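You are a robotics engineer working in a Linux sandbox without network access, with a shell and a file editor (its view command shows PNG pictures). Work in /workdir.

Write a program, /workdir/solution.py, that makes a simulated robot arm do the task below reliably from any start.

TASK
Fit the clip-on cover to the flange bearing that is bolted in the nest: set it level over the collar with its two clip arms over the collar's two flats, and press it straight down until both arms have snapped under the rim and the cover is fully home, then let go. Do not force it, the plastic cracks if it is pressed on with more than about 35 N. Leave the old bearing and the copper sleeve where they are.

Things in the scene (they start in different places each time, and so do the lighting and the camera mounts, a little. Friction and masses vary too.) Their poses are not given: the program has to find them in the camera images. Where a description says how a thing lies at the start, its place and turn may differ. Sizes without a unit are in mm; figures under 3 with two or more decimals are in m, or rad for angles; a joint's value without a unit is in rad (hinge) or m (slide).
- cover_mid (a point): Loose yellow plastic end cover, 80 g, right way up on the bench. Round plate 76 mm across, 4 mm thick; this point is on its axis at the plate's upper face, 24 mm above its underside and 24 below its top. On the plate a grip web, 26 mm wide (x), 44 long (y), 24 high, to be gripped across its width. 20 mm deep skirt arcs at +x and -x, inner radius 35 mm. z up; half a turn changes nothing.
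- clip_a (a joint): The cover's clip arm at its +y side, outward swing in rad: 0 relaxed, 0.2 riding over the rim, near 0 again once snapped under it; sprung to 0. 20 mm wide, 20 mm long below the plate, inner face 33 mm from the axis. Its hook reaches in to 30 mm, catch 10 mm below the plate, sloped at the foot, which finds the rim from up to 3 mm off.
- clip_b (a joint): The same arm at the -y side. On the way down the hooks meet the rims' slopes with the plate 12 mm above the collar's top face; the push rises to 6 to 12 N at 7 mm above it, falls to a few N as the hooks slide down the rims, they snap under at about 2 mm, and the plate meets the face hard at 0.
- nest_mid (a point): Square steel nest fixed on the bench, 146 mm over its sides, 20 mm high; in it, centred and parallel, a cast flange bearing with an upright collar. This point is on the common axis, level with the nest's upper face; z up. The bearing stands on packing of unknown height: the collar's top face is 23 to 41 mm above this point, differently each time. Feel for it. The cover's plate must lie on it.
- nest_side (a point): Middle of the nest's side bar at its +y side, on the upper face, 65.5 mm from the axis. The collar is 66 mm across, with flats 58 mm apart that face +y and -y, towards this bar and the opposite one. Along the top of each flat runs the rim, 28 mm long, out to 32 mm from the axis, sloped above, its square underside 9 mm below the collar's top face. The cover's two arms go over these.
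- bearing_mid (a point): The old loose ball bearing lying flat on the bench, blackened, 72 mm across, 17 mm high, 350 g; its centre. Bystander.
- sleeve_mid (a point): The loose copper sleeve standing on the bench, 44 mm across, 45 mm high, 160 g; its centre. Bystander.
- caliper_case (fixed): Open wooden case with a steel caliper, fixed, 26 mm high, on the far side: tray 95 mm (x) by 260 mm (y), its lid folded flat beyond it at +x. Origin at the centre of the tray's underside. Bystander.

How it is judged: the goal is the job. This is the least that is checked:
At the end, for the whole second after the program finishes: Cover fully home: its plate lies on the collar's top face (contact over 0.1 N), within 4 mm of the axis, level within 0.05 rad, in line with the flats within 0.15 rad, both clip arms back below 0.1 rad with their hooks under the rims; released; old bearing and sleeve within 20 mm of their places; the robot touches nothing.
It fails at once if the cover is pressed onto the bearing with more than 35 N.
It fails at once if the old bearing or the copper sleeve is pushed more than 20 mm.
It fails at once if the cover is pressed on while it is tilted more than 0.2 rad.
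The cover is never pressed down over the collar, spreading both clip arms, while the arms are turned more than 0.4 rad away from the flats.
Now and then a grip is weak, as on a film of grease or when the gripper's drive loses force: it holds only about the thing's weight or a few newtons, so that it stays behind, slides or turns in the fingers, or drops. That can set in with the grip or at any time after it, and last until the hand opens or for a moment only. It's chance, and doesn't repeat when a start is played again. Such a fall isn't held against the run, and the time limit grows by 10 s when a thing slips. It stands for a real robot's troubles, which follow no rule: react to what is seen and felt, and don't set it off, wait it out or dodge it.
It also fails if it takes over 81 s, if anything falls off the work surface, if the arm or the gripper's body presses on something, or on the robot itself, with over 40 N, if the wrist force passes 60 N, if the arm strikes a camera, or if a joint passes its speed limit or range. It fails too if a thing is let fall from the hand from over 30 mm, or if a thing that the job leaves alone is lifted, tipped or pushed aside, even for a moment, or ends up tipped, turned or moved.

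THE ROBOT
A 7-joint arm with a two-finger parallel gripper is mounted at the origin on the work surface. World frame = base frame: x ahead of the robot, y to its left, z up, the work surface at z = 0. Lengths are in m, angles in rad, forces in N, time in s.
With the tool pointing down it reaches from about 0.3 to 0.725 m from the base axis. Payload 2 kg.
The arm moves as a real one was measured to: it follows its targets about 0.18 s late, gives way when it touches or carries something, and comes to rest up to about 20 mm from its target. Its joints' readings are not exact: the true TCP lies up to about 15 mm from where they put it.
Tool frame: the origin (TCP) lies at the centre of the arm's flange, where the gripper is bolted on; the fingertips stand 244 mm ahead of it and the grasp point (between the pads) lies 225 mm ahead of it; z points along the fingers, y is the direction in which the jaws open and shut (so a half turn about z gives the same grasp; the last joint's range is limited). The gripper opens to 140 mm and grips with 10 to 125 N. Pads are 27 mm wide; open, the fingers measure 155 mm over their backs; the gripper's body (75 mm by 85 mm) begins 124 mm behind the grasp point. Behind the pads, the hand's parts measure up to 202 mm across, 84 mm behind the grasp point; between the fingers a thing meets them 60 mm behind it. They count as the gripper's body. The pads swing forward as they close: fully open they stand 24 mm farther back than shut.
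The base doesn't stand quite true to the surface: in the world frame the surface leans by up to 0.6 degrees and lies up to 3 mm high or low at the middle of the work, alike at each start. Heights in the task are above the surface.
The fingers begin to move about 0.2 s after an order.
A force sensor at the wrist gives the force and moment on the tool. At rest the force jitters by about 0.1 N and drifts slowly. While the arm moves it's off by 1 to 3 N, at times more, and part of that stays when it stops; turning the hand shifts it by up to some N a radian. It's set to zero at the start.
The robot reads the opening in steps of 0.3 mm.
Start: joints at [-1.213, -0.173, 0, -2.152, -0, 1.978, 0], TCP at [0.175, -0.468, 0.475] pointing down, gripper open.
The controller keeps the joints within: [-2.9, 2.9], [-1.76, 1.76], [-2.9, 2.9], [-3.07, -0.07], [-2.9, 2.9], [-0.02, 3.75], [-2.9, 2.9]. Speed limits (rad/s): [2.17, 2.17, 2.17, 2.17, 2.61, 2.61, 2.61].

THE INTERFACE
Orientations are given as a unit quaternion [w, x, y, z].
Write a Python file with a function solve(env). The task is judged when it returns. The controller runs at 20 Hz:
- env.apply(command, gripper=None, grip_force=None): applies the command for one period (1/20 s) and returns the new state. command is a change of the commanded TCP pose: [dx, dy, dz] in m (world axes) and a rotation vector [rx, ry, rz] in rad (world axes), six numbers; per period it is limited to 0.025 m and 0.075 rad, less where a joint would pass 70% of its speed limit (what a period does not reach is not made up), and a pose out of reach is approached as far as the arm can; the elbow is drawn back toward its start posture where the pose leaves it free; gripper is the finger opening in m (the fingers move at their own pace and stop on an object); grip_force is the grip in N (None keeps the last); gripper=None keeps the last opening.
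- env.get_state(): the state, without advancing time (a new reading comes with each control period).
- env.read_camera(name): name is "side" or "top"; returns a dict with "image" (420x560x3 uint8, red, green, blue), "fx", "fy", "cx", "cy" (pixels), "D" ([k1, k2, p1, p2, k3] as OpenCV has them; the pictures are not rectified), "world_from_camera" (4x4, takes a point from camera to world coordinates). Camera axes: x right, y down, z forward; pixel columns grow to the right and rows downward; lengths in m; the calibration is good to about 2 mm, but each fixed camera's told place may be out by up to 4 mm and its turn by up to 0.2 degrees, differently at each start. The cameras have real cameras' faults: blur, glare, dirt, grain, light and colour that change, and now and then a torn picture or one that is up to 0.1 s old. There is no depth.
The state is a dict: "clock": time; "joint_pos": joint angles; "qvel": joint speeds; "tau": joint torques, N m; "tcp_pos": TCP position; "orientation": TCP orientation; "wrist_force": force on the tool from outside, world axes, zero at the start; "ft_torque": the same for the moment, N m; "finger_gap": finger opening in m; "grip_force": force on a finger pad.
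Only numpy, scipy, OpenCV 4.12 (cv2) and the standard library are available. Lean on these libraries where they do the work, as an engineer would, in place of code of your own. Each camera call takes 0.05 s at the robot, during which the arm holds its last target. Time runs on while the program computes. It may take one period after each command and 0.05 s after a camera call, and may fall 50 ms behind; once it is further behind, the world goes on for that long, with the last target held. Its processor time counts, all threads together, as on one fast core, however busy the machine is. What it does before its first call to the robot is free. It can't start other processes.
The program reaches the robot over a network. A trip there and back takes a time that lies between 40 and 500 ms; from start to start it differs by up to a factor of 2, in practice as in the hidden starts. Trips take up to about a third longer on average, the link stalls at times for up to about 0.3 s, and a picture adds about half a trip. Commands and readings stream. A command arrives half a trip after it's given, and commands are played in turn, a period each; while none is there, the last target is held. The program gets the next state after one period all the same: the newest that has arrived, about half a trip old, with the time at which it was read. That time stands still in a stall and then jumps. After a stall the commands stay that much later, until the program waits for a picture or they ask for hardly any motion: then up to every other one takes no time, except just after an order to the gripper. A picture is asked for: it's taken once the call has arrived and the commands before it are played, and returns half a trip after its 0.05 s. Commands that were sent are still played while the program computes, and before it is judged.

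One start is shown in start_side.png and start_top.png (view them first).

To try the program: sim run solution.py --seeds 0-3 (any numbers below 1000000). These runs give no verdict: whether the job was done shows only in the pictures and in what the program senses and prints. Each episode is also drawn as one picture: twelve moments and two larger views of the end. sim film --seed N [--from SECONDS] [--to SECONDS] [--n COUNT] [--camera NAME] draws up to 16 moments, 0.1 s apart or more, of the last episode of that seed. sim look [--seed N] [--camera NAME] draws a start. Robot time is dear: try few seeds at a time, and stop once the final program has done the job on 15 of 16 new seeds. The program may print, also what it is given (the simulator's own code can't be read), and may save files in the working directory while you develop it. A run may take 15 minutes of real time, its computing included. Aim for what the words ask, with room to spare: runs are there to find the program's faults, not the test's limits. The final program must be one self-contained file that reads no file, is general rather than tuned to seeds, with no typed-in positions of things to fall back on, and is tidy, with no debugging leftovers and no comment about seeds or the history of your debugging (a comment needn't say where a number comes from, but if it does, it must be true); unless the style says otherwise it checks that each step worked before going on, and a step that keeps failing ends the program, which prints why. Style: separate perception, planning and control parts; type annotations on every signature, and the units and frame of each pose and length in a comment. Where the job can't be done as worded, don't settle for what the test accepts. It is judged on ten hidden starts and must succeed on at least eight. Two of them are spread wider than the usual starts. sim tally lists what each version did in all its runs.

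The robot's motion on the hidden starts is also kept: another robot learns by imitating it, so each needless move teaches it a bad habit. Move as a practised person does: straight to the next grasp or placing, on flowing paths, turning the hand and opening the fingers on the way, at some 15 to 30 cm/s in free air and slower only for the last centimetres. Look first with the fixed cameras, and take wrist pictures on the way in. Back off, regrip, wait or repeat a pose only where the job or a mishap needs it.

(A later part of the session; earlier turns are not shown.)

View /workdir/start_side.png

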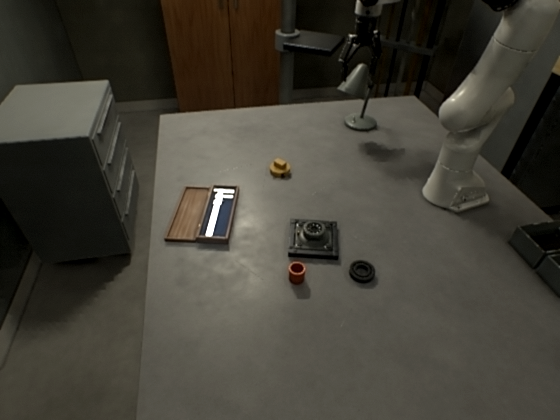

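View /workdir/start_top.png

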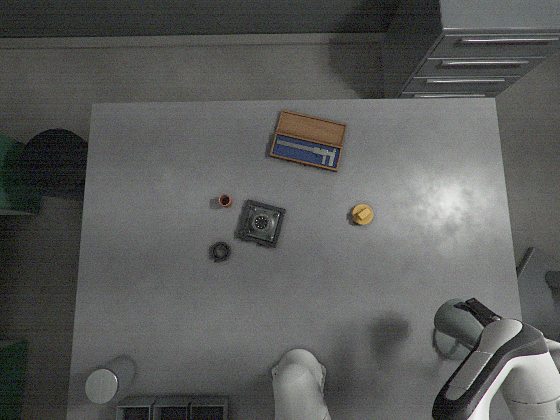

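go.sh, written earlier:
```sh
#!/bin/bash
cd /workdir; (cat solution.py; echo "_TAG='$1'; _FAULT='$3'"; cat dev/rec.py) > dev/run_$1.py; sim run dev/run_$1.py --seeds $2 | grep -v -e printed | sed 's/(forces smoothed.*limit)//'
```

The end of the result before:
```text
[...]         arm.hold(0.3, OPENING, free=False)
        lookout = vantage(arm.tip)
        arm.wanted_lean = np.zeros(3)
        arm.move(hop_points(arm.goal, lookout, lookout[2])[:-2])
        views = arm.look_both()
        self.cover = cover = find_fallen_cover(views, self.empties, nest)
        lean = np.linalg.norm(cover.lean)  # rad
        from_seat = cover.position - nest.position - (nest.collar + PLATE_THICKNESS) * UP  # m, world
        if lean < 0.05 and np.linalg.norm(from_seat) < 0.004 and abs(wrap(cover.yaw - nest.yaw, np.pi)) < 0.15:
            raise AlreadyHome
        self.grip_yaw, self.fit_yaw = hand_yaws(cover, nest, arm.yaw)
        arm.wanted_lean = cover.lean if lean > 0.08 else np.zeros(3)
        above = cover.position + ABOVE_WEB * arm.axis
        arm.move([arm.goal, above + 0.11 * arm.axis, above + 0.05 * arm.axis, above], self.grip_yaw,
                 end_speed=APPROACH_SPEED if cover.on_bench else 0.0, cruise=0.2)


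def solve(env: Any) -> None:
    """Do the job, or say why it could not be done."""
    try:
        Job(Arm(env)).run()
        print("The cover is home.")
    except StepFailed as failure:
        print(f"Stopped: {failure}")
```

```bash
cd /workdir && sed -n 1,420p solution.py
```

```bash
cd /workdir && sed -n 420,780p solution.py
```

```bash
cd /workdir && sed -n '780,$p' solution.py; awk 'length>120{print NR": "length}' solution.py; cat dev/go.sh
```

```text
"""Fit the clip-on cover to the flange bearing in the nest.

Lengths are in m, angles in rad, forces in N and times in s. "World" is the robot's base
frame. The cover frame has its origin at cover_mid and the nest frame at nest_mid; both
have z up and y towards a clip arm or a flat. The "tip" is the point between the shut
fingertips.
"""
from __future__ import annotations

from dataclasses import dataclass, field
from typing import Any, Callable, Optional, Sequence

import cv2
import numpy as np
from scipy import interpolate, optimize
from scipy.spatial.transform import Rotation

cv2.setNumThreads(1)
Array = np.ndarray

# Cover, lengths in m in the cover frame.
PLATE_RADIUS = 0.038
PLATE_THICKNESS = 0.004
PLATE_HEIGHT = 0.024  # plate's upper face above the skirt's lower edge
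SKIRT_DEPTH = 0.020
SKIRT_RADIUS = 0.037
SKIRT_HALF_ARC = 1.05  # rad
WEB_HALF = (0.013, 0.022)
WEB_HEIGHT = 0.024

# Nest and bearing, lengths in m in the nest frame.
NEST_HEIGHT = 0.020
NEST_OUTER = 0.073
NEST_INNER = 0.058
COLLAR_RANGE = (0.023, 0.041)  # height of the collar's top face
RACE_RADIUS = 0.024
BALL_CIRCLE = 0.017
BALL_COUNT = 9
NIPPLE = (0.047, 0.025)  # grease nipple: out along x, and below the collar's top face

# Hand, lengths in m in the tool frame.
TIP = np.array([0.0, 0.0, 0.244])
PAD_HALF_WIDTH = 0.0135

# Calibration of the cell, measured in practice runs; it was alike in all of them.
READING_ERROR = np.array([-0.0035, 0.010, 0.0])  # of the tip: outward, anticlockwise, up; m
BENCH_SLOPE = np.array([0.0108, 0.0025])  # rise of the bench along world x and y, as the tip feels it

PERIOD = 0.05  # s
UP = np.array([0.0, 0.0, 1.0])


class StepFailed(Exception):
    """A step of the job did not work; the message says why."""


def turn(angle: float) -> Array:
    """Matrix of a turn about z by `angle` (rad)."""
    c, s = np.cos(angle), np.sin(angle)
    return np.array([[c, -s, 0.0], [s, c, 0.0], [0.0, 0.0, 1.0]])


def wrap(angle: float, period: float) -> float:
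    """`angle` (rad) brought within half a period of zero."""
    return (angle + period / 2) % period - period / 2


QUARTERS = [turn(k * np.pi / 2) for k in range(4)]


# --------------------------------------------------------------------------------------
# Perception
# --------------------------------------------------------------------------------------

SIDE_COLOUR_BLUR = 2.3  # the side camera's colour is far blurrier than its brightness; px


def plane_grid(xs: Array, ys: Array, z: float) -> Array:
    """Points (m) of a level grid, x along the rows and y along the columns."""
    x, y = np.meshgrid(xs, ys, indexing="ij")
    return np.dstack([x, y, np.full_like(x, z)])


def bench_grid(cell: float, z: float) -> Array:
    """Grid over the part of the bench that the arm works on (m, world)."""
    return plane_grid(np.arange(0.22, 0.86, cell), np.arange(-0.54, 0.54, cell), z)


class View:
    """One picture with its calibration, white-balanced on the grey bench."""

    def __init__(self, shot: dict[str, Any]) -> None:
        self.focal = np.array([shot["fx"], shot["fy"]])  # px
        self.centre = np.array([shot["cx"], shot["cy"]])  # px
        self.distortion = np.asarray(shot["D"], float)
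        pose = np.asarray(shot["world_from_camera"])
        self.axes, self.origin = pose[:3, :3], pose[:3, 3]  # world, m
        image = shot["image"].astype(np.float32)
        bench = np.median(self.sample(image, bench_grid(0.02, 0.0)).reshape(-1, 3), axis=0) + 1
        self.image = image * (bench.mean() / bench)
        self.luma = cv2.cvtColor(self.image, cv2.COLOR_RGB2GRAY)
        self.yellow = self.luma - self.image[..., 2]
        self.unclipped = np.clip((250 - image.max(axis=2)) / 15, 0.1, 1.0)  # low where colour is washed out

    def project(self, points: Array) -> Array:
        """Pixels of `points` (m, world), for an array of any shape."""
        local = (points - self.origin) @ self.axes
        x, y = local[..., 0] / local[..., 2], local[..., 1] / local[..., 2]
        k1, k2, p1, p2, k3 = self.distortion
        r2 = x * x + y * y
        gain = 1 + r2 * (k1 + r2 * (k2 + r2 * k3))
        bent = [x * gain + 2 * p1 * x * y + p2 * (r2 + 2 * x * x),
                y * gain + 2 * p2 * x * y + p1 * (r2 + 2 * y * y)]
        return np.stack(bent, axis=-1) * self.focal + self.centre

    def sample(self, channel: Array, points: Array) -> Array:
        """Values of an image `channel` at a 2-D grid of `points` (m, world)."""
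        pixels = self.project(points).astype(np.float32)
        return cv2.remap(channel, pixels, None, cv2.INTER_CUBIC, borderMode=cv2.BORDER_REPLICATE)

    def level_step(self, point: Array, shift: Array) -> Array:
        """Level move (m, world) that shifts the image of `point` (m, world) by `shift` (px)."""
        slope = (self.project(point + 1e-3 * np.eye(3)[:2]) - self.project(point)).T / 1e-3
        return np.append(np.linalg.solve(slope, shift), 0.0)

    def log_luma(self) -> Array:
        """Lightly smoothed brightness in which an edge's contrast does not depend on the light."""
        return np.log(cv2.GaussianBlur(self.luma, (0, 0), 0.5) + 10)


class Patch:
    """A window of a view in which polygon models are drawn and compared with the picture."""

    FINE = 4  # subpixels to a pixel

    def __init__(self, view: View, centre: Array, half: tuple[int, int]) -> None:
        """`centre` in m, world; `half` is half the width and height in px."""
        self.view = view
        self.middle = np.round(view.project(centre))
        self.corner = self.middle - half
        self.width, self.height = 2 * half[0] + 1, 2 * half[1] + 1
        rows, columns = np.indices((self.height * self.FINE, self.width * self.FINE)) // self.FINE
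        self.owner = (rows * self.width + columns).ravel()

    def crop(self, channel: Array, shift: Sequence[float] = (0.0, 0.0)) -> Array:
        """The window's pixels as a vector, with the window moved by `shift` (px)."""
        middle = tuple(map(float, self.middle + shift))
        return cv2.getRectSubPix(channel, (self.width, self.height), middle).ravel().astype(float)

    def draw(self, faces: list[Array], axes: Array, origin: Array) -> Array:
        """Share of each pixel that each face covers, the background first.

        `faces` (m, model frame) come from back to front; `axes` and `origin` (m) give the
        model's pose in the world.
        """
        pixels = self.view.project(np.vstack(faces) @ axes.T + origin) - self.corner
        corners = np.round(((pixels + 0.5) * self.FINE - 0.5) * 16).astype(np.int32)
        labels = np.zeros((self.height * self.FINE, self.width * self.FINE), np.uint8)
        ends = np.cumsum([len(face) for face in faces])
        for label, polygon in enumerate(np.split(corners, ends[:-1]), start=1):
            cv2.fillPoly(labels, [polygon], label, cv2.LINE_8, 4)
        count = len(faces) + 1
        shares = np.bincount(self.owner * count + labels.ravel(),
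                             minlength=self.width * self.height * count)
        return shares.reshape(-1, count).astype(np.float32) / self.FINE ** 2

    def blur(self, layers: Array, sigma: float) -> Array:
        """Columns of window pixels blurred by `sigma` (px)."""
        size = 2 * int(2.5 * sigma) + 1
        image = layers.reshape(self.height, self.width, -1)
        return cv2.GaussianBlur(image, (size, size), sigma).reshape(layers.shape)

    def grow(self, mask: Array, reach: int) -> Array:
        """A mask of window pixels widened by `reach` (px)."""
        disc = cv2.getStructuringElement(cv2.MORPH_ELLIPSE, (2 * reach + 1,) * 2)
        return cv2.dilate(mask.reshape(self.height, self.width).astype(np.uint8), disc).ravel() > 0


def unexplained(layers: Array, values: Array, restrained: int = 0) -> Array:
    """What is left of pixel `values` when each layer is given the shade that fits best.

    The shades of the first `restrained` layers are drawn towards zero.
    """
    layers = layers.astype(float)
    normal = layers.T @ layers + np.diag(np.where(np.arange(layers.shape[1]) < restrained, 3.0, 0.01))
    return values - layers @ np.linalg.solve(normal, layers.T @ values)


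def refine(residual: Callable[[Array], Array], start: Array, steps: Sequence[float], rounds: int = 7) -> Array:
    """Robust Gauss-Newton fit. Drawn models change in small jumps, hence the wide `steps`."""
    guess = np.array(start, float)
    for _ in range(rounds):
        error = residual(guess)
        slope = np.array([residual(guess + d) - residual(guess - d) for d in np.diag(steps)]).T / 2
        weight = (1 + (error / (1.5 * error.std() + 1e-9)) ** 2) ** -0.25
        move = np.linalg.lstsq(slope * weight[:, None], -error * weight, rcond=None)[0]
        guess += np.clip(move, -3, 3) * steps
        if np.abs(move).max() < 0.25:
            break
    return guess


def pixel_shifts(reach: int) -> Array:
    """All whole shifts of up to `reach` px along both image axes."""
    return np.indices((2 * reach + 1,) * 2).reshape(2, -1).T - float(reach)


def arc(radius: float, z: float, start: float = 0.0, end: float = 2 * np.pi) -> Array:
    """Points (m, model frame) of a level arc about the z axis."""
    angles = np.linspace(start, end, 2 + int(abs(end - start) / 0.2))
    return np.column_stack([radius * np.cos(angles), radius * np.sin(angles), np.full(len(angles), z)])


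def rectangle(half_x: float, half_y: float, z: float) -> Array:
    """Corners (m, model frame) of a level rectangle, anticlockwise."""
    return np.array([[half_x, -half_y, z], [half_x, half_y, z], [-half_x, half_y, z], [-half_x, -half_y, z]])


def wall(top: Array, z: float) -> Array:
    """The upright face that hangs from the line `top` down to height `z` (m, model frame)."""
    return np.vstack([top, top[::-1] * [1, 1, 0] + z * UP])


def block(top: Array, z: float, eye: Array) -> list[Array]:
    """Faces seen from `eye` of a block from the rectangle `top` down to `z` (m, model frame)."""
    edges = [top[[k, (k + 1) % 4]] for k in range(4)]
    return [wall(e, z) for e in edges if np.cross(eye - e[0], e[1] - e[0])[2] > 0] + [top]


def nest_faces(collar: float, eye: Array) -> list[Array]:
    """Faces of the nest and of its bearing with the top at height `collar` (m, nest frame)."""
    bearing = np.arctan2(eye[1], eye[0])
    flange, flange_half = collar - 0.0345, 0.0545
    neck, neck_radius, dome_radius, rim = collar - 0.027, 0.0318, 0.0473, 0.0305
    behind, before = [rectangle(NEST_OUTER, NEST_OUTER, 0.0)], []
    for axes in QUARTERS:
        bars = [np.array([[NEST_INNER, 0, 0], [NEST_OUTER, 0, 0], [NEST_OUTER, s * NEST_OUTER, 0],
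                          [NEST_INNER, s * NEST_INNER, 0]]) @ axes.T for s in (-1, 1)]
        if (eye @ axes)[0] > NEST_OUTER:
            before += bars + [wall(rectangle(NEST_OUTER, NEST_OUTER, 0.0)[:2], -NEST_HEIGHT) @ axes.T]
        else:
            behind += bars
    quadrant = rectangle(flange_half / 2, flange_half / 2, flange) + [flange_half / 2, flange_half / 2, 0]
    casting = [quadrant @ axes.T for axes in QUARTERS]
    cuts = bearing + np.linspace(-2.2, 2.2, 7)
    casting += [np.vstack([arc(neck_radius, neck, a, b), arc(dome_radius, flange, b, a)])
                for a, b in zip(cuts, cuts[1:])]
    flats = [1.0, rim, 1.0]
    cuts = bearing + np.linspace(-np.pi / 2, np.pi / 2, 4)
    top = [wall(arc(neck_radius, collar, a, b).clip(np.negative(flats), flats), neck)
           for a, b in zip(cuts, cuts[1:])]
    top += [arc(neck_radius, collar).clip(np.negative(flats), flats), arc(RACE_RADIUS, collar), arc(0.012, collar)]
    return behind + casting + before + top


def cover_parts(eye: Array) -> tuple[list[Array], list[Array], list[Array]]:
    """Faces (m, cover frame) of the skirt with the arms, of the plate's top and of the web."""
    bearing = np.arctan2(eye[1], eye[0])
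    lower = []
    for side in (0.0, np.pi):
        cuts = side + np.linspace(-SKIRT_HALF_ARC, SKIRT_HALF_ARC, 4)
        lower += [arc(SKIRT_RADIUS, -PLATE_THICKNESS, a, b) for a, b in zip(cuts, cuts[1:])]
        lower.append(rectangle(0.010, 0.0355, -PLATE_THICKNESS)[1:3] @ turn(side).T)
    lower.sort(key=lambda edge: edge.mean(axis=0) @ eye)
    cuts = bearing + np.linspace(-np.pi / 2, np.pi / 2, 4)
    rim = [wall(arc(PLATE_RADIUS, 0.0, a, b), -PLATE_THICKNESS) for a, b in zip(cuts, cuts[1:])]
    cuts = np.linspace(0, 2 * np.pi, 9) + np.pi / 8  # sectors, since the fingers shade part of the plate
    plate = [np.vstack([np.zeros(3), arc(PLATE_RADIUS, 0.0, a, b)]) for a, b in zip(cuts, cuts[1:])]
    return ([wall(edge, -PLATE_HEIGHT) for edge in lower] + rim, plate,
            block(rectangle(*WEB_HALF, WEB_HEIGHT), 0.0, eye))


def finger_faces(side: float, along: float, eye: Array) -> list[Array]:
    """Faces (m, cover frame) of the tapered finger at the web's +x or -x `side`, `along` (m) its length."""
    half, taper = 0.006, 0.007
    faces = block(rectangle(half, PAD_HALF_WIDTH, 0.07) + [side * (WEB_HALF[0] + half), along, 0], 0.0, eye)
    for face in faces:
        face[(face[:, 2] == 0) & (np.abs(face[:, 0]) > WEB_HALF[0] + half), 0] -= side * taper
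    return faces


@dataclass
class Nest:
    position: Array  # nest_mid as the top camera sees it; m, world
    side_position: Array  # nest_mid as the side camera sees it; m, world
    yaw: float  # rad, world
    collar: float  # height of the collar's top face; m, nest frame


@dataclass
class Cover:
    position: Array  # cover_mid; m, world
    yaw: float  # rad, world
    on_bench: bool = False
    lean: Array = field(default_factory=lambda: np.zeros(3))  # from level; rotation vector, rad, world


def ball_pattern(x: Array, y: Array) -> Array:
    """Complex pattern of the race's ring of balls at `x`, `y` (m, nest frame)."""
    ring = np.exp(-0.5 * ((np.hypot(x, y) - BALL_CIRCLE) / 0.003) ** 2)
    return ring * np.exp(1j * BALL_COUNT * np.arctan2(y, x))


def find_races(top: View) -> list[tuple[float, Array]]:
    """The three best matches, as score and centre (m, world), for the dark race with its bright balls."""
    cell, reach = 0.002, 16
    grid = bench_grid(cell, NEST_HEIGHT + np.mean(COLLAR_RANGE))
    plan = top.sample(np.log(top.luma + 10), grid)
    x, y = (np.indices((2 * reach + 1,) * 2) - reach) * cell
    balls = ball_pattern(x, y)
    disc = np.clip((np.hypot(x, y) - RACE_RADIUS) / 0.004 + 0.5, 0, 1) + 0.5 * np.abs(balls)
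    dark, real, imaginary = (cv2.matchTemplate(plan, t.astype(np.float32), cv2.TM_CCOEFF_NORMED)
                             for t in (disc, balls.real, balls.imag))
    score = dark * cv2.dilate(np.hypot(real, imaginary), np.ones((3, 3)))
    matches = []
    for _ in range(3):
        _, best, _, (column, row) = cv2.minMaxLoc(score)
        matches.append((best, grid[row + reach, column + reach]))
        cv2.circle(score, (column, row), reach, 0.0, cv2.FILLED)
    return matches


def fit_nest_square(top: View, race: Array) -> tuple[float, Array, float]:
    """Score, nest_mid (m, world) and yaw (rad, world) of the bars' edges and gaps around `race` (m, world)."""
    image = top.log_luma()
    lines = plane_grid(np.array([0.054, 0.0575, 0.061, 0.071, 0.075]), np.linspace(-0.048, 0.048, 33), 0.0)
    lines = np.vstack([lines @ axes.T for axes in QUARTERS])

    def cost(pose: Array) -> float:
        shade = top.sample(image, lines @ turn(pose[2]).T + [*pose[:2], NEST_HEIGHT])
        flange, gap, bar, inside, outside = shade.mean(axis=1).reshape(4, -1).T
        return -float(np.maximum(flange + bar - 2 * gap, 0).sum() + np.maximum(outside - inside, 0).sum())

    start = min((np.array([*race[:2], yaw]) for yaw in np.radians(np.arange(-45, 45, 2))), key=cost)
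    simplex = np.vstack([start, start + np.diag([0.002, 0.002, 0.02])])
    fit = optimize.minimize(cost, start, method="Nelder-Mead",
                            options={"initial_simplex": simplex, "xatol": 2e-4, "fatol": 1e-2})
    return -fit.fun, np.array([*fit.x[:2], NEST_HEIGHT]), float(fit.x[2])


def fit_nest_side(side: View, start: Array, yaw: float) -> tuple[Array, float]:
    """nest_mid (m, world) in the side view and the collar's height (m, nest frame)."""
    axes = turn(yaw)
    eye = (side.origin - start) @ axes
    patch = Patch(side, start, (44, 34))
    image = np.sqrt(side.luma + 5)
    cuts = yaw + np.linspace(0, 2 * np.pi, 17)
    ground = [np.vstack([[0, 0, -NEST_HEIGHT], arc(0.16, -NEST_HEIGHT, a, b)]) @ axes for a, b in zip(cuts, cuts[1:])]

    def layers(pose: Array, around: list[Array]) -> Array:
        faces = around + nest_faces(pose[2], eye)
        return patch.blur(patch.draw(faces, axes, np.array([*pose[:2], NEST_HEIGHT])), 0.8)

    def region(pose: Array) -> Array:
        return patch.grow(layers(pose, [])[:, 0] < 0.5, 2)

    used = region(np.array([*start[:2], COLLAR_RANGE[1]]))
    shifts = pixel_shifts(4)
    crops = np.array([patch.crop(image, shift)[used] for shift in shifts]).T
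    heights = np.linspace(*COLLAR_RANGE, 5)
    costs = np.array([unexplained(layers(np.array([*start[:2], h]), [])[used], crops).var(axis=0)
                      for h in heights]) / crops.var(axis=0)
    height, shift = np.unravel_index(costs.argmin(), costs.shape)
    pose = np.array([*(start + side.level_step(start, shifts[shift]))[:2], heights[height]])
    used = region(pose)
    values = patch.crop(image)[used]
    pose = refine(lambda p: unexplained(layers(p, ground)[used], values), pose, [0.0007, 0.001, 0.001])
    return np.array([*pose[:2], NEST_HEIGHT]), float(pose[2])


def turn_to_flats(top: View, position: Array, yaw: float, collar: float) -> float:
    """The nest's yaw (rad, world), from the `yaw` of its sides and its `position` (m, world).

    The square looks the same after a quarter turn and the flats are too small to see, but
    the brass grease nipple and one of the nine balls lie on the x axis, between the flats.
    """
    warm = top.image[..., 0] - top.image[..., 2]
    warm = cv2.GaussianBlur(warm, (0, 0), 0.7) - cv2.GaussianBlur(warm, (0, 0), 3.0)
    span = np.arange(-24, 25) * 0.001
    noise = top.sample(warm, plane_grid(2 * span, 2 * span, 0.0) + position).std() + 1e-3
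    spot = plane_grid(NIPPLE[0] + span[20:-20], span[22:-22], collar - NIPPLE[1])
    nipple = [top.sample(warm, spot @ (turn(yaw) @ axes).T + position).max() / noise for axes in QUARTERS]
    race = plane_grid(span, span, collar)
    balls = (top.sample(top.luma, race @ turn(yaw).T + position) * ball_pattern(race[..., 0], race[..., 1])).sum()
    evidence = max(nipple[::2]) - max(nipple[1::2]) + 3 * np.cos(2 * np.angle(balls))
    return yaw if evidence > 0 else wrap(yaw + np.pi / 2, np.pi)


def find_nest(side: View, top: View) -> Nest:
    """Locate the nest and the collar in the two pictures."""
    candidates = [(match, *fit_nest_square(top, race)) for match, race in find_races(top)]
    _, edges, position, yaw = max(candidates, key=lambda candidate: candidate[0] * candidate[1])
    if edges < 0.5:
        raise StepFailed("the nest is not to be seen")
    side_position, collar = fit_nest_side(side, position, yaw)
    if not COLLAR_RANGE[0] - 0.005 < collar < COLLAR_RANGE[1] + 0.005:
        raise StepFailed("the two pictures of the nest do not agree")
    return Nest(position, side_position, turn_to_flats(top, position, yaw, collar), collar)


def find_yellow(views: Sequence[View], height: float) -> Array:
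    """Rough cover_mid (m, world), given its `height` (m, world)."""
    cell = 0.004
    grid = bench_grid(cell, height)
    score = np.zeros(grid.shape[:2], np.float32)
    for view in views:
        red, green, blue = cv2.split(cv2.GaussianBlur(view.image, (0, 0), 1.0))
        yellow = np.clip((green - blue - 0.8 * np.abs(red - green)) / (green + 20), 0, 0.3)
        score += cv2.GaussianBlur(view.sample(yellow, grid), (0, 0), 0.02 / cell) / len(views)
    if score.max() < 0.03:
        raise StepFailed("the cover is not to be seen")
    return grid[np.unravel_index(score.argmax(), score.shape)]


def centre_on_colour(view: View, start: Array, axes: Array, reach: int) -> Array:
    """cover_mid (m, world) moved level, by up to `reach` px, to where the cover's outline is yellowest."""
    patch = Patch(view, start, (24, 24))
    faces = sum(cover_parts((view.origin - start) @ axes), [])
    outline = 1 - patch.blur(patch.draw(faces, axes, start), 1.0)[:, 0]
    used = patch.grow(outline > 0.5, 4)
```

```text
    used = patch.grow(outline > 0.5, 4)
    shifts = pixel_shifts(reach)
    scores = [patch.crop(view.yellow, shift)[used] @ (outline[used] - outline[used].mean()) for shift in shifts]
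    return start + view.level_step(start, shifts[np.argmax(scores)])


def fit_plate(top: View, start: Array) -> Array:
    """cover_mid (m, world) from the round outline that the top camera sees."""
    start = centre_on_colour(top, start, np.eye(3), 5)
    patch = Patch(top, start, (16, 16))
    values = patch.crop(top.yellow)
    faces = [arc(SKIRT_RADIUS, -SKIRT_DEPTH), arc(PLATE_RADIUS, 0.0)]

    def residual(xy: Array) -> Array:
        return unexplained(patch.blur(patch.draw(faces, np.eye(3), np.append(xy, start[2])), 0.6), values)

    return np.append(refine(residual, start[:2], [0.001, 0.001]), start[2])


def web_edges(view: View, position: Array, yaws: Array) -> Array:
    """How clearly the edges of the web's top show for each of `yaws` (rad), at `position` (m, world)."""
    image = view.log_luma()
    score = np.zeros(len(yaws))
    for quarter, axes in enumerate(QUARTERS):
        across, along = WEB_HALF[quarter % 2], WEB_HALF[1 - quarter % 2] - 0.003
        lines = plane_grid(across + np.arange(-3, 4) * 0.001, np.linspace(-along, along, 11), WEB_HEIGHT) @ axes.T
        points = np.vstack([lines @ turn(yaw).T for yaw in yaws]) + position
        shade = view.sample(image, points).mean(axis=1).reshape(len(yaws), -1)
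        score += along * np.sqrt(np.abs(shade[:, 3:] - shade[:, :-3]).max(axis=1))
    return score


def find_cover(side: View, top: View, nest: Nest) -> Cover:
    """Locate the cover lying on the bench."""
    position = fit_plate(top, find_yellow([side, top], PLATE_HEIGHT))
    yaws = np.radians(np.arange(0, 180, 2))
    score = web_edges(top, position, yaws) + web_edges(side, position + nest.side_position - nest.position, yaws)
    return Cover(position, float(yaws[score.argmax()]), on_bench=True)


class CoverPicture:
    """The pixels around the cover in one view, against which poses of it are tried."""

    def __init__(self, view: View, empty: View, centre: Array, axes: Array, margin: int, colour_blur: float) -> None:
        """Take the cover's outline at `centre` (m, world) and `axes`, widened by `margin` (px).

        `empty` is an earlier picture from the same camera and supplies the background.
        `colour_blur` is in px.
        """
        self.patch, self.colour_blur = Patch(view, centre, (24, 24)), colour_blur
        faces = sum(cover_parts((view.origin - centre) @ axes), [])
        self.used = self.patch.grow(self.patch.draw(faces, axes, centre)[:, 0] < 0.5, margin)
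        self.luma, old_luma, self.yellow, self.old_yellow, self.clear = (
            self.patch.crop(channel)[self.used] for channel in
            (np.sqrt(view.luma + 5), np.sqrt(empty.luma + 5), view.yellow, empty.yellow, view.unclipped))
        rows, columns = np.indices((self.patch.height, self.patch.width)).reshape(2, -1)[:, self.used]
        angles = np.arctan2(rows - self.patch.height // 2, columns - self.patch.width // 2)
        sectors = np.maximum(np.cos(angles[:, None] - np.arange(8) * np.pi / 4) - 0.7, 0) / 0.3
        self.background = sectors * (old_luma / old_luma.mean())[:, None]  # shadows dim it by sectors

    def residual(self, position: Array, axes: Array, along: Optional[float] = None) -> Array:
        """Colour, then brightness, unexplained by a cover at `position` (m, world) and `axes`.

        Upright fingers are drawn `along` (m) the web, if that is given.
        """
        eye = (self.patch.view.origin - position) @ axes
        skirt, plate, web = cover_parts(eye)
        upright = Rotation.from_euler("x", np.arcsin(axes[2, 1])).as_matrix()
        far, near = ([] if along is None else [face @ upright for face in finger_faces(side, along, eye)]
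                     for side in np.sign(eye[0]) * np.array([-1, 1]))
        parts = [skirt, plate, far, web[:-1], web[-1:], near]
        shares = self.patch.draw(sum(parts, []), axes, position)
        # Faces of a kind share a shade, from which each may differ a little.
        kinds = np.repeat([0, 1, 2, 3, 4, 2, 3], [1] + [len(part) for part in parts])
        layers = np.column_stack([shares[:, 1:], shares @ np.eye(5, dtype=np.float32)[kinds]])
        faces = len(kinds) - 1
        sharp, soft = (self.patch.blur(layers, sigma)[self.used] for sigma in (0.8, self.colour_blur))
        colour = np.column_stack([soft, soft[:, faces] * self.old_yellow]) * self.clear[:, None]
        light = np.column_stack([sharp, sharp[:, faces, None] * self.background])
        return np.concatenate([unexplained(colour, self.yellow * self.clear, faces) / (self.yellow.std() + 1e-3),
                               unexplained(light, self.luma, faces) / (2 * self.luma.std() + 1e-3)])

    def explained(self, residual: Array) -> bool:
        """Whether a pose that leaves `residual` accounts for most of the colour."""
        return residual[:len(self.yellow)].var() < 0.35


def find_held_cover(side: View, empty: View, guess: Array, yaw: float) -> Optional[tuple[Array, bool]]:
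    """cover_mid (m, world) at the height of `guess`, and whether it has tilted between the fingers.

    `yaw` is in rad, world. Returns None if the cover cannot be made out.
    """
    start = centre_on_colour(side, guess, turn(yaw), 9)
    picture = CoverPicture(side, empty, start, turn(yaw), 4, SIDE_COLOUR_BLUR)

    def residual(pose: Array, tilt: float = 0.0) -> Array:
        """`pose` is x, y (m, world) and the fingers' place along the web (m); `tilt` is in rad."""
        axes = Rotation.from_euler("xz", [tilt, yaw]).as_matrix()
        return picture.residual(np.append(pose[:2], start[2]), axes, pose[2])

    steps = [0.001, 0.0015, 0.003]
    starts = [np.append(start[:2], along) for along in np.linspace(-0.014, 0.014, 5)]
    pose = refine(residual, min(starts, key=lambda p: residual(p).var()), steps)
    error = residual(pose)
    if not picture.explained(error):
        return None
    tilted = min(residual(refine(lambda p: residual(p, tilt), pose, steps, rounds=2), tilt).var()
                 for tilt in (-0.25, 0.25))
    return np.append(pose[:2], start[2]), tilted < 0.97 * error.var()


def find_fallen_cover(views: tuple[View, View], empties: tuple[View, View], nest: Nest) -> Cover:
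    """Locate a cover that may lie at any height and lean; the views are the side and the top one."""
    side, top = views
    offset = nest.side_position - nest.position  # m, world
    sight = find_yellow([top], 0.05) - top.origin
    ray = top.origin + np.outer((np.arange(0.015, 0.11, 0.002) - top.origin[2]) / sight[2], sight)
    start = ray[side.sample(cv2.GaussianBlur(side.yellow, (0, 0), 6.0), ray[None] + offset).argmax()]
    from_nest = np.abs((start - nest.position) @ turn(nest.yaw))[:2].max()
    if from_nest > NEST_OUTER + SKIRT_RADIUS and start[2] < PLATE_HEIGHT + 0.02:
        return find_cover(side, top, nest)
    side_picture = CoverPicture(side, empties[0], start + offset, np.eye(3), 6, SIDE_COLOUR_BLUR)
    top_picture = CoverPicture(top, empties[1], start, np.eye(3), 6, 0.8)

    def residual(pose: Array) -> Array:
        """`pose` is cover_mid (m), the lean about x and y and the yaw (rad), all world."""
        axes = Rotation.from_rotvec([*pose[3:5], 0.0]).as_matrix() @ turn(pose[5])
        return np.concatenate([side_picture.residual(pose[:3] + offset, axes), top_picture.residual(pose[:3], axes)])

    def cost(pose: Array) -> float:
        return residual(pose).var()

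    def best_yaw(pose: Array) -> Array:
        return min((np.append(pose[:5], pose[5] + k * np.pi / 7) for k in range(7)), key=cost)

    # The middle of the yellow patch lies some 10 mm under the plate, which shows when it leans.
    leans = [np.zeros(3)] + [(0.3, 0.6)[k % 2] * turn(k * np.pi / 6)[:, 0] for k in range(12)]
    starts = [start + 0.010 * (Rotation.from_rotvec(lean).apply(UP) - (1 + np.linalg.norm(lean)) * UP) for lean in leans]
    poses = sorted((best_yaw(np.array([*place, *lean[:2], 0.0])) for place, lean in zip(starts, leans)), key=cost)
    steps = [0.002, 0.002, 0.002, 0.06, 0.06, 0.08]
    pose = min((best_yaw(refine(residual, pose, steps, rounds=3)) for pose in poses[:3]), key=cost)
    pose = refine(residual, pose, steps)
    lean = np.append(pose[3:5], 0.0)
    if np.linalg.norm(lean) > 0.9 or not side_picture.explained(residual(pose)):
        raise StepFailed("the cover has fallen over and its web cannot be gripped")
    if np.linalg.norm(lean) < 0.15 and pose[2] < PLATE_HEIGHT + 0.008:
        return find_cover(side, top, nest)
    return Cover(pose[:3], float(pose[5]), lean=lean)


def seat_position(nest: Nest) -> Array:
    """cover_mid (m, world) of the fitted cover, as the side camera would see it."""
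    return nest.side_position + (nest.collar + PLATE_THICKNESS) * UP


def looks_seated(side: View, empty: View, nest: Nest) -> bool:
    """Whether the side view shows the released cover home on the collar.

    Resting on its hooks it would appear some 13 mm farther from the camera.
    """
    seat, axes = seat_position(nest), turn(nest.yaw)
    picture = CoverPicture(side, empty, seat, axes, 6, SIDE_COLOUR_BLUR)

    def residual(xy: Array) -> Array:
        return picture.residual(np.append(xy, seat[2]), axes)

    starts = (seat, centre_on_colour(side, seat, axes, 9))
    xy = min((refine(residual, start[:2], [0.001, 0.0015]) for start in starts), key=lambda p: residual(p).var())
    return picture.explained(residual(xy)) and np.linalg.norm(xy - seat[:2]) < 0.007


# --------------------------------------------------------------------------------------
# Planning
# --------------------------------------------------------------------------------------

CRUISE = 0.28  # m/s
ACCELERATION = 0.5  # m/s^2
TURN_RATE = 1.3  # of the hand and of the last joint; rad/s
WRIST_LIMIT = 2.65  # of the last joint; rad


@dataclass
class Waypoint:
    tip: Array  # m, world
    yaw: float  # of the tool's x axis; rad, world
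    progress: float  # distance along the path; m


def plan_path(points: Sequence[Array], yaws: tuple[float, float], turn_after: float = 0.0,
              end_speed: float = 0.0, cruise: float = CRUISE) -> list[Waypoint]:
    """One waypoint per period along a smooth curve guided by `points` (m, world).

    The hand turns between `yaws` (rad), from `turn_after` (m) along the curve until shortly
    before its end, which is passed at `end_speed` (m/s).
    """
    degree = min(3, len(points) - 1)
    knots = np.concatenate([np.zeros(degree), np.linspace(0, 1, len(points) - degree + 1), np.ones(degree)])
    curve = interpolate.BSpline(knots, np.array(points), degree)(np.linspace(0, 1, 300))
    gaps = np.linalg.norm(np.diff(curve, axis=0), axis=1) + 1e-9
    distance = np.concatenate([[0.0], np.cumsum(gaps)])
    turn_after = min(turn_after, 0.5 * distance[-1])
    share = np.clip((distance - turn_after) / (0.88 * distance[-1] - turn_after), 0, 1)
    yaw = yaws[0] + (yaws[1] - yaws[0]) * share ** 2 * (3 - 2 * share)
    bend = np.linalg.norm(np.gradient(np.gradient(curve, distance, axis=0), distance, axis=0), axis=1)
    wrist = yaw - np.arctan2(curve[:, 1], curve[:, 0])
    twist = np.abs(np.gradient([yaw, wrist], distance, axis=1)).max(axis=0)
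    speed = np.minimum(np.sqrt(2 * ACCELERATION / (bend + 1e-6)), TURN_RATE / (twist + 1e-6)).clip(max=cruise)
    speed[0], speed[-1] = 0.0, end_speed
    reachable = speed[None] ** 2 + 2 * ACCELERATION * np.abs(distance[:, None] - distance[None])
    speed = np.sqrt(reachable.min(axis=1))
    times = np.concatenate([[0.0], np.cumsum(2 * gaps / (speed[1:] + speed[:-1]))])
    ticks = np.linspace(0, times[-1], int(np.ceil(times[-1] / PERIOD)) + 1)[1:]
    samples = interpolate.interp1d(times, np.column_stack([curve, yaw, distance]), axis=0)(ticks)
    return [Waypoint(row[:3], row[3], row[4]) for row in samples]


def hand_yaws(cover: Cover, nest: Nest, now: float) -> tuple[float, float]:
    """Tool yaws (rad, world) for gripping and for fitting, with the least turning from `now`."""
    def choices(position: Array, yaw: float) -> list[float]:
        azimuth = np.arctan2(position[1], position[0])
        return [y for y in yaw + np.pi * np.arange(-2.5, 3) if abs(azimuth - y) < WRIST_LIMIT]

    pairs = [(grip, fit) for grip in choices(cover.position, cover.yaw) for fit in choices(nest.position, nest.yaw)]
    return min(pairs, key=lambda pair: 0.5 * abs(pair[0] - now) + abs(pair[1] - pair[0]))


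def reach_points(start: Array, goal: Array) -> list[Array]:
    """Guide points (m, world) from the start pose to `goal`, arriving from above.

    At the start the fingers straddle the desk lamp's shade, so the hand rises first.
    """
    high = start + 0.10 * UP
    middle = (start + goal) / 2 * [1, 1, 0]
    middle *= max(1.0, 0.42 / np.linalg.norm(middle))
    heading = middle - start * [1, 1, 0]
    drop = 0.3 * max(0.0, np.linalg.norm(heading) - 0.2)
    heading /= np.linalg.norm(heading)
    return [start, start + 0.05 * UP, high, high + 0.13 * heading, middle + (high[2] - drop) * UP,
            goal + 0.14 * UP, goal + 0.06 * UP, goal]


def hop_points(start: Array, goal: Array, height: float) -> list[Array]:
    """Guide points (m, world) straight up from `start`, across at `height` and down to `goal`."""
    over_start, over_goal = np.append(start[:2], height), np.append(goal[:2], height)
    return [start, (start + over_start) / 2, over_start, over_goal, (over_goal + goal) / 2, goal]


def vantage(place: Array) -> Array:
    """Tip position (m, world) from which the arm hides `place` (m, world) from neither camera."""
    azimuth = np.arctan2(place[1], place[0])
    azimuth += -0.65 if azimuth > -0.05 else 0.65
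    return np.array([0.37 * np.cos(azimuth), 0.37 * np.sin(azimuth), 0.18])


# --------------------------------------------------------------------------------------
# Control
# --------------------------------------------------------------------------------------

ARM_LAG = 0.18  # s
GRIP_FORCE = 60.0
OPENING = 0.066  # m
PAD_SWING = 0.004  # how far the pads advance as they close on the web; m
LAMP_CLEARED = 0.22  # distance along the first path after which the hand may turn and narrow; m
ABOVE_WEB = 0.035  # tip height above the plate from which the hand feels its way down; m
HOVER = 0.050  # plate height above the collar for the aiming picture; m
HOVER_OUTWARD = 0.005  # so that the sticky elbow need not reverse on the way down; m
APPROACH_SPEED = 0.045  # m/s
TOUCH_SPEED = 0.018  # m/s
PRESS_SPEED = 0.013  # m/s
SIDE_YIELD = 0.001  # m/s per N of sideways force
ENTRY_FORCE = 8.0  # most that is spent on getting the skirt over the collar; N
HOME_FORCE = 14.0  # more than the clip arms need; N
NUDGES = (0.0, 0.0025, -0.0025)  # added to the aim after each miss, along the side camera's uncertain depth; m
MAX_TRIES = 5


class Regrip(StepFailed):
    """The grip is poor, but it is known where the cover is."""


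class AlreadyHome(Exception):
    """A cover that was in doubt turns out to be fitted."""


class CoverLost(StepFailed):
    """The cover is not where it should be."""


def reading_error(tip: Array) -> Array:
    """How far (m, world) the fingertips lie from where the joint readings put them, near `tip` (m, world)."""
    return turn(np.arctan2(tip[1], tip[0])) @ READING_ERROR


def pointing_down(yaw: float) -> Rotation:
    """Tool orientation (world) with the fingers down and x at `yaw` (rad)."""
    return Rotation.from_euler("xz", [np.pi, yaw])


class Arm:
    """Leads the tip along reference poses and trims away the arm's sag and friction."""

    def __init__(self, env: Any) -> None:
        self.env = env
        self.state = env.get_state()
        self.delay = 0.45  # from a command until its effect is read; s
        self.sent_position, self.sent_rotation = np.array(self.state["tcp_pos"]), self.rotation  # TCP; m, world
        self.goal = self.tip  # m, world
        self.yaw = float(self.rotation.as_euler("xyz")[2])  # rad, world
        self.lean, self.wanted_lean = np.zeros(3), np.zeros(3)  # from upright; rotation vectors, rad, world
        self.trim = np.zeros(6)  # added to the reference: shift (m) and rotation vector (rad), world
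        self.log: list[Array] = []  # clock, reference tip and yaw, trim

    @property
    def rotation(self) -> Rotation:
        """Measured tool orientation, world."""
        return Rotation.from_quat(self.state["orientation"], scalar_first=True)

    @property
    def tip(self) -> Array:
        """Measured tip; m, world."""
        reading = self.state["tcp_pos"] + self.rotation.apply(TIP)
        return reading + reading_error(reading)

    @property
    def axis(self) -> Array:
        """Direction from the fingertips back up the hand once it leans as wanted, world."""
        return Rotation.from_rotvec(self.wanted_lean).apply(UP)

    @property
    def force(self) -> Array:
        """Wrist force; N, world."""
        return np.array(self.state["wrist_force"])

    def look(self, camera: str) -> View:
        """Take a picture."""
        shot = self.env.read_camera(camera)
        self.state = self.env.get_state()
        return View(shot)

    def look_both(self) -> tuple[View, View]:
        """Take the side and the top picture, and time the link by them."""
        before = self.state["clock"]
        views = self.look("side"), self.look("top")
        trip = ((self.state["clock"] - before) / 2 - PERIOD) / 1.5
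        self.delay = ARM_LAG + float(np.clip(trip + 0.03, 0.05, 0.5))
        return views

    def step(self, goal: Array, yaw: Optional[float] = None, opening: Optional[float] = None,
             free: bool = True) -> None:
        """Send one period's reference: `goal` (m, world), `yaw` (rad, world), jaw `opening` (m).

        The trim learns only while the hand is `free` of contact, and fades as it travels.
        """
        self.trim *= np.exp(-np.linalg.norm((goal - self.goal)[:2]) / 0.1)
        self.goal, self.yaw = np.array(goal), self.yaw if yaw is None else yaw
        clock = self.state["clock"]
        self.log = self.log[-40:] + [np.concatenate([[clock], self.goal, [self.yaw], self.trim])]
        self.lean = self.lean + np.clip(self.wanted_lean - self.lean, -0.025, 0.025)
        rotation = Rotation.from_rotvec(self.trim[3:] + self.lean) * pointing_down(self.yaw)
        shift = self.goal - reading_error(self.goal) + self.trim[:3] - rotation.apply(TIP) - self.sent_position
        twist = (rotation * self.sent_rotation.inv()).as_rotvec()
```

```text
        twist = (rotation * self.sent_rotation.inv()).as_rotvec()
        shift *= min(1.0, 0.024 / (np.linalg.norm(shift) + 1e-12))
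        twist *= min(1.0, 0.072 / (np.linalg.norm(twist) + 1e-12))
        self.sent_position = self.sent_position + shift
        self.sent_rotation = Rotation.from_rotvec(twist) * self.sent_rotation
        self.state = self.env.apply(np.concatenate([shift, twist]), opening, GRIP_FORCE)
        if free and not self.lean.any() and self.state["clock"] > clock:
            self._learn_trim()

    def _learn_trim(self) -> None:
        """Move the trim towards the gap between the reading and the command that caused it.

        Only a slow descent counts: at rest the joints stick wherever they stopped, and in
        fast motion the gap mostly shows the link's changing delay. Height is left to touch.
        """
        log = np.array(self.log)
        moments = self.state["clock"] - self.delay + np.array([-0.3, 0.0, 0.1])
        early, then, late = np.array([np.interp(moments, log[:, 0], column) for column in log.T[1:]]).T
        rate = (late - early)[:4] / (moments[2] - moments[0])
        trust = np.clip(-rate[2] / 0.005, 0, 1) * np.exp(-np.sum((rate / [0.025, 0.025, 0.06, 0.15]) ** 2))
        gap = np.concatenate([(then[:3] - self.tip) * [1, 1, 0],
                              (pointing_down(then[3]) * self.rotation.inv()).as_rotvec()])
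        limit = np.repeat([0.025, 0.06], 3)
        self.trim = np.clip(self.trim + 0.14 * trust * (then[4:] + gap - self.trim), -limit, limit)

    def hold(self, duration: float, opening: Optional[float] = None, free: bool = True) -> None:
        """Keep the reference for `duration` (s)."""
        for _ in range(round(duration / PERIOD)):
            self.step(self.goal, opening=opening, free=free)

    def move(self, points: Sequence[Array], yaw: Optional[float] = None, turn_after: float = 0.0,
             end_speed: float = 0.0, cruise: float = CRUISE,
             stop: Callable[[], bool] = lambda: False) -> bool:
        """Follow a curve guided by `points` (m, world), ending at `yaw` (rad, world).

        Returns False, after braking, if `stop` comes true on the way.
        """
        yaws = (self.yaw, self.yaw if yaw is None else yaw)
        for point in plan_path(points, yaws, turn_after, end_speed, cruise):
            stride = point.tip - self.goal
            self.step(point.tip, point.yaw)
            if stop():
                for share in (0.75, 0.5, 0.25):
                    self.step(self.goal + share * stride, free=False)
                return False
        return True

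    def touch_down(self, slow_below: float, floor: float) -> bool:
        """Descend until the hand touches something; False if it reaches `floor` instead.

        `slow_below` and `floor` are tip heights (m, world).
        """
        forces = [self.force[2]]
        while self.tip[2] > floor and self.goal[2] > floor - 0.03:
            speed = np.interp(self.goal[2] - slow_below, [0.0, 0.012], [TOUCH_SPEED, APPROACH_SPEED])
            self.step(self.goal - speed * PERIOD * UP)
            forces.append(self.force[2])
            settled = len(forces) > 14 and self.tip[2] < slow_below + 0.005  # the sensor is noisy at speed
            if forces[-1] - np.median(forces[-30:]) > (2.0 if settled else 5.0):
                return True
        return False

    def ease_off(self, opening: Optional[float] = None, rise: float = 0.0) -> None:
        """Stop pushing: bring the reference back to the tip, plus `rise` (m), and order `opening` (m)."""
        start, end = self.goal, np.append(self.goal[:2], self.tip[2] + rise)
        for share in (0.4, 0.8, 1.0):
            self.step(start + share * (end - start), opening=opening, free=False)


class Job:
    """The job's steps, each checked, and what is done about mishaps."""

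    def __init__(self, arm: Arm) -> None:
        self.arm = arm
        self.empties, self.nest, self.cover = self.survey()
        self.empty = self.empties[0]
        self.grip_yaw, self.fit_yaw = hand_yaws(self.cover, self.nest, arm.yaw)  # rad, world
        self.bench_spot = self.cover.position  # tip with the cover gripped on the bench; m, world
        self.levelled = False  # whether the cover has been set down for looking tilted

    def survey(self) -> tuple[tuple[View, View], Nest, Cover]:
        """The side and top views with the nest still bare, and the nest and the cover found in them."""
        reason = ""
        for _ in range(3):
            side, top = self.arm.look_both()
            try:
                nest = find_nest(side, top)
                return (side, top), nest, find_cover(side, top, nest)
            except StepFailed as failure:
                reason = str(failure)
        raise StepFailed(reason)

    def run(self) -> None:
        """Fit the cover, starting over from the grip after a mishap."""
        approach = self.reach
        for _ in range(MAX_TRIES):
            try:
                approach()
                self.grip()
                self.carry()
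                self.fit()
                self.release()
                return
            except AlreadyHome:
                return
            except Regrip as mishap:
                print(f"Gripping again: {mishap}")
                approach = self.set_down
            except CoverLost as mishap:
                print(f"Looking again: {mishap}")
                approach = self.search
        raise StepFailed(f"the cover is not fitted after {MAX_TRIES} tries")

    def holding(self) -> bool:
        """Whether the web is between the pads."""
        return abs(self.arm.state["finger_gap"] - 2 * WEB_HALF[0]) < 0.006

    def grip_is_firm(self) -> bool:
        """Whether the pads also press on it."""
        return self.holding() and self.arm.state["grip_force"] > GRIP_FORCE / 3

    def home_height(self) -> float:
        """Tip height (m, world) with the cover home and the fingertips on its plate."""
        return self.bench_spot[2] + BENCH_SLOPE @ (self.nest.position - self.bench_spot)[:2] + self.nest.collar

    def reach(self) -> None:
        """Bring the hand from its start to just above the cover, narrowing the jaws on the way."""
        points = reach_points(self.arm.goal, self.cover.position + ABOVE_WEB * UP)
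        for point in plan_path(points, (self.arm.yaw, self.grip_yaw), LAMP_CLEARED, APPROACH_SPEED):
            self.arm.step(point.tip, point.yaw, OPENING if point.progress > LAMP_CLEARED else None)

    def grip(self) -> None:
        """Close on the web; on the bench, feel for the plate with the fingertips first."""
        arm, plate = self.arm, self.cover.position[2]  # m, world
        if self.cover.on_bench:
            if not arm.touch_down(plate, plate - 0.022):
                raise CoverLost("the fingertips did not meet the plate")
            if arm.tip[2] > plate + 0.012:
                raise CoverLost("a finger met something above the plate")
            arm.ease_off(0.0, PAD_SWING)
        else:  # a perched cover is not pressed on
            goal = self.cover.position + 0.005 * arm.axis
            if not arm.move([arm.goal, goal], cruise=TOUCH_SPEED, stop=lambda: arm.force[2] > 3.0):
                arm.ease_off()
            arm.hold(0.2, 0.0, free=False)
        deadline = arm.state["clock"] + arm.delay + 0.8
        while not self.grip_is_firm() and arm.state["clock"] < deadline:
            arm.hold(PERIOD, free=False)
        if not self.holding():
            raise CoverLost("the jaws did not close on the web")
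        if self.cover.on_bench:
            self.bench_spot = arm.tip
        if not self.grip_is_firm():
            raise (Regrip if self.cover.on_bench else CoverLost)("the grip is weak")

    def carry(self) -> None:
        """Carry the cover to just above the collar, turning it into line with the flats."""
        arm, start = self.arm, self.arm.tip[2]  # m, world
        hover = np.append(self.nest.position[:2], self.home_height() + HOVER)
        hover[:2] *= 1 + HOVER_OUTWARD / np.linalg.norm(hover[:2])

        def slipped() -> bool:
            return not (self.grip_is_firm() if arm.tip[2] < start + 0.005 else self.holding())

        if not self.cover.on_bench:
            self.lift_gently()
            arm.wanted_lean = np.zeros(3)
            if arm.lean.any():
                raise Regrip("the cover was picked up askew")
        points = hop_points(arm.goal, hover, max(hover[2], arm.goal[2]) + 0.025)
        if arm.move(points, self.fit_yaw, turn_after=0.04, stop=slipped):
            arm.hold(0.35)  # the arm comes to rest for the picture
        elif self.cover.on_bench and arm.tip[2] < start + 0.05:
            arm.hold(arm.delay, free=False)
            raise Regrip("the grip gave way as the hand rose")
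        else:
            raise CoverLost("the cover dropped on the way")

    def lift_gently(self) -> None:
        """Raise the cover off the bearing; if its hooks hold it there, finish the job instead."""
        arm = self.arm
        if arm.move([arm.goal, arm.goal + 0.03 * arm.axis], cruise=0.035, stop=lambda: arm.force[2] < -6.0):
            return
        arm.ease_off()
        if np.linalg.norm(arm.lean) > 0.18:
            raise CoverLost("the cover is caught askew")
        arm.wanted_lean = np.zeros(3)
        arm.hold(arm.delay + 0.3, free=False)
        if not self.push(arm.tip, self.home_height()):
            raise CoverLost("the cover is caught above the collar")
        self.release()
        raise AlreadyHome

    def aim(self, home: float) -> Array:
        """Tip position (m, world) that puts the cover on the collar's axis, from a side picture.

        One picture cannot tell distance from height, so the cover's height is taken from
        how far the tip is above `home` (m, world).
        """
        arm, nest = self.arm, self.nest
        for _ in range(3):
            side, tip = arm.look("side"), arm.tip
            if not self.holding():
                raise CoverLost("the cover dropped over the nest")
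            guess = seat_position(nest) + tip - np.append(nest.position[:2], home)
            found = find_held_cover(side, self.empty, guess, nest.yaw)
            if found is None:
                continue
            position, tilted = found
            if tilted and not self.levelled:  # the same look after a fresh grip is a trick of the light
                self.levelled = True
                raise Regrip("the cover has turned in the fingers")
            return tip + (nest.side_position - position) * [1, 1, 0]
        raise Regrip("the cover cannot be made out between the fingers")

    def fit(self) -> None:
        """Line the cover up with the collar and press it home, aiming again if it lands on top."""
        arm, home = self.arm, self.home_height()
        depth = (self.empty.origin - self.nest.position) * [1, 1, 0]
        if self.press(self.aim(home), home):
            return
        for nudge in NUDGES:
            home = arm.tip[2] - SKIRT_DEPTH
            arm.ease_off(rise=-0.002)
            if abs(home - self.home_height()) > 0.008:
                self.lift_gently()
                raise Regrip("the cover has slid in the fingers")
            print("Aiming again: the cover met the collar's top face")
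            target = self.aim(home) + nudge * depth / np.linalg.norm(depth)
            self.lift_gently()
            if self.press(target, home):
                return
        self.lift_gently()
        raise Regrip("the cover does not go over the collar")

    def press(self, target: Array, home: float) -> bool:
        """Glide to just above the collar at `target` (m, world), then `push` towards `home` (m, world)."""
        arm = self.arm
        entry = np.append(target[:2], home + SKIRT_DEPTH + 0.013)
        bend = entry + 0.6 * max(arm.goal[2] - entry[2], 0.0) * UP
        arm.move([arm.goal, bend, entry], end_speed=PRESS_SPEED, cruise=0.06)
        return self.push(target, home)

    def push(self, target: Array, home: float) -> bool:
        """Lower the tip at `target` towards height `home` (m, world) until the cover stops hard.

        The force allowed depends on the height: slight above the collar, moderate at its edge
        and full once the skirt is over it. Returns False if the skirt stays on top.
        """
        arm = self.arm
        free_forces, touching, last_force = [], False, 0.0
        while arm.goal[2] > arm.tip[2] - 0.045:
            height = arm.tip[2] - home
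            if not self.holding():
                arm.ease_off()
                raise CoverLost("the cover dropped at the collar")
            if height < -0.010:
                self.lift_gently()
                raise Regrip("the cover did not meet the collar")
            if not touching:
                free_forces.append(arm.force)
            load = arm.force - np.median(free_forces[-20:], axis=0)
            touching = touching or load[2] > 2.0 or height < SKIRT_DEPTH - 0.004
            force, last_force = min(load[2], last_force), load[2]  # a single reading may be the snap's jolt
            if force > np.interp(height, [0.013, 0.016, 0.024, 0.027], [HOME_FORCE, ENTRY_FORCE, ENTRY_FORCE, 2.0]):
                if height > 0.005:
                    arm.hold(arm.delay, free=False)  # the commands still under way may yet move it on
                if arm.tip[2] - home > height - 0.002:
                    break
            if touching:
                velocity = np.append(SIDE_YIELD * np.clip(load[:2], -5, 5), -PRESS_SPEED)
            else:
                astray = np.linalg.norm((arm.tip - target)[:2])
                velocity = -PRESS_SPEED * np.interp(astray, [0.001, 0.0025], [1.0, 0.35]) * UP
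            arm.step(arm.goal + velocity * PERIOD, free=not touching)
        return arm.tip[2] - home < 0.013

    def release(self) -> None:
        """Let go, rise clear and check in a picture that the cover is home."""
        arm = self.arm
        if arm.tip[2] > self.home_height() + 0.002:  # it has shifted in the grip: let the fingertips seat it
            arm.hold(0.7, 2 * WEB_HALF[0] + 0.008, free=False)
        arm.ease_off(OPENING)
        arm.hold(0.25, free=False)  # the jaws part
        arm.move([arm.goal, arm.goal + 0.09 * UP])
        if not any(looks_seated(arm.look("side"), self.empty, self.nest) for _ in range(2)):
            raise CoverLost("the cover does not look home")

    def set_down(self) -> None:
        """Bring the hand back to where the cover lay on the bench and open it there."""
        arm, spot, held = self.arm, self.bench_spot, self.holding()
        if not held:
            arm.hold(0.4, OPENING, free=False)
        above = spot + ABOVE_WEB * UP
        if np.linalg.norm((arm.goal - spot)[:2]) > 0.03:
            points = hop_points(arm.goal, above, max(arm.goal[2], self.home_height() + HOVER + 0.02))
            if not arm.move(points, self.grip_yaw, turn_after=0.02, end_speed=APPROACH_SPEED,
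                            stop=lambda: held and not self.holding()):
                raise CoverLost("the cover dropped on the way back")
        elif arm.goal[2] > above[2] + 0.01:
            arm.move([arm.goal, above], self.grip_yaw, end_speed=APPROACH_SPEED)
        self.cover = Cover(np.append(spot[:2], PLATE_HEIGHT), arm.yaw + np.pi / 2, on_bench=True)
        if held:
            arm.touch_down(spot[2] + 0.005, spot[2] - 0.003)
            arm.ease_off(OPENING, 0.008)
            arm.hold(arm.delay + 0.2, free=False)

    def search(self) -> None:
        """Stand clear of the cameras, find the cover again and bring the hand above it."""
        arm, nest = self.arm, self.nest
        arm.hold(0.3, OPENING, free=False)
        lookout = vantage(arm.tip)
        arm.wanted_lean = np.zeros(3)
        arm.move(hop_points(arm.goal, lookout, lookout[2])[:-2])
        views = arm.look_both()
        self.cover = cover = find_fallen_cover(views, self.empties, nest)
        lean = np.linalg.norm(cover.lean)  # rad
        from_seat = cover.position - nest.position - (nest.collar + PLATE_THICKNESS) * UP  # m, world
        if lean < 0.05 and np.linalg.norm(from_seat) < 0.004 and abs(wrap(cover.yaw - nest.yaw, np.pi)) < 0.15:
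            raise AlreadyHome
        self.grip_yaw, self.fit_yaw = hand_yaws(cover, nest, arm.yaw)
        arm.wanted_lean = cover.lean if lean > 0.08 else np.zeros(3)
        above = cover.position + ABOVE_WEB * arm.axis
        arm.move([arm.goal, above + 0.11 * arm.axis, above + 0.05 * arm.axis, above], self.grip_yaw,
                 end_speed=APPROACH_SPEED if cover.on_bench else 0.0, cruise=0.2)


def solve(env: Any) -> None:
    """Do the job, or say why it could not be done."""
    try:
        Job(Arm(env)).run()
        print("The cover is home.")
    except StepFailed as failure:
        print(f"Stopped: {failure}")
557: 121
#!/bin/bash
cd /workdir; (cat solution.py; echo "_TAG='$1'; _FAULT='$3'"; cat dev/rec.py) > dev/run_$1.py; sim run dev/run_$1.py --seeds $2 | grep -v -e printed | sed 's/(forces smoothed.*limit)//'
```

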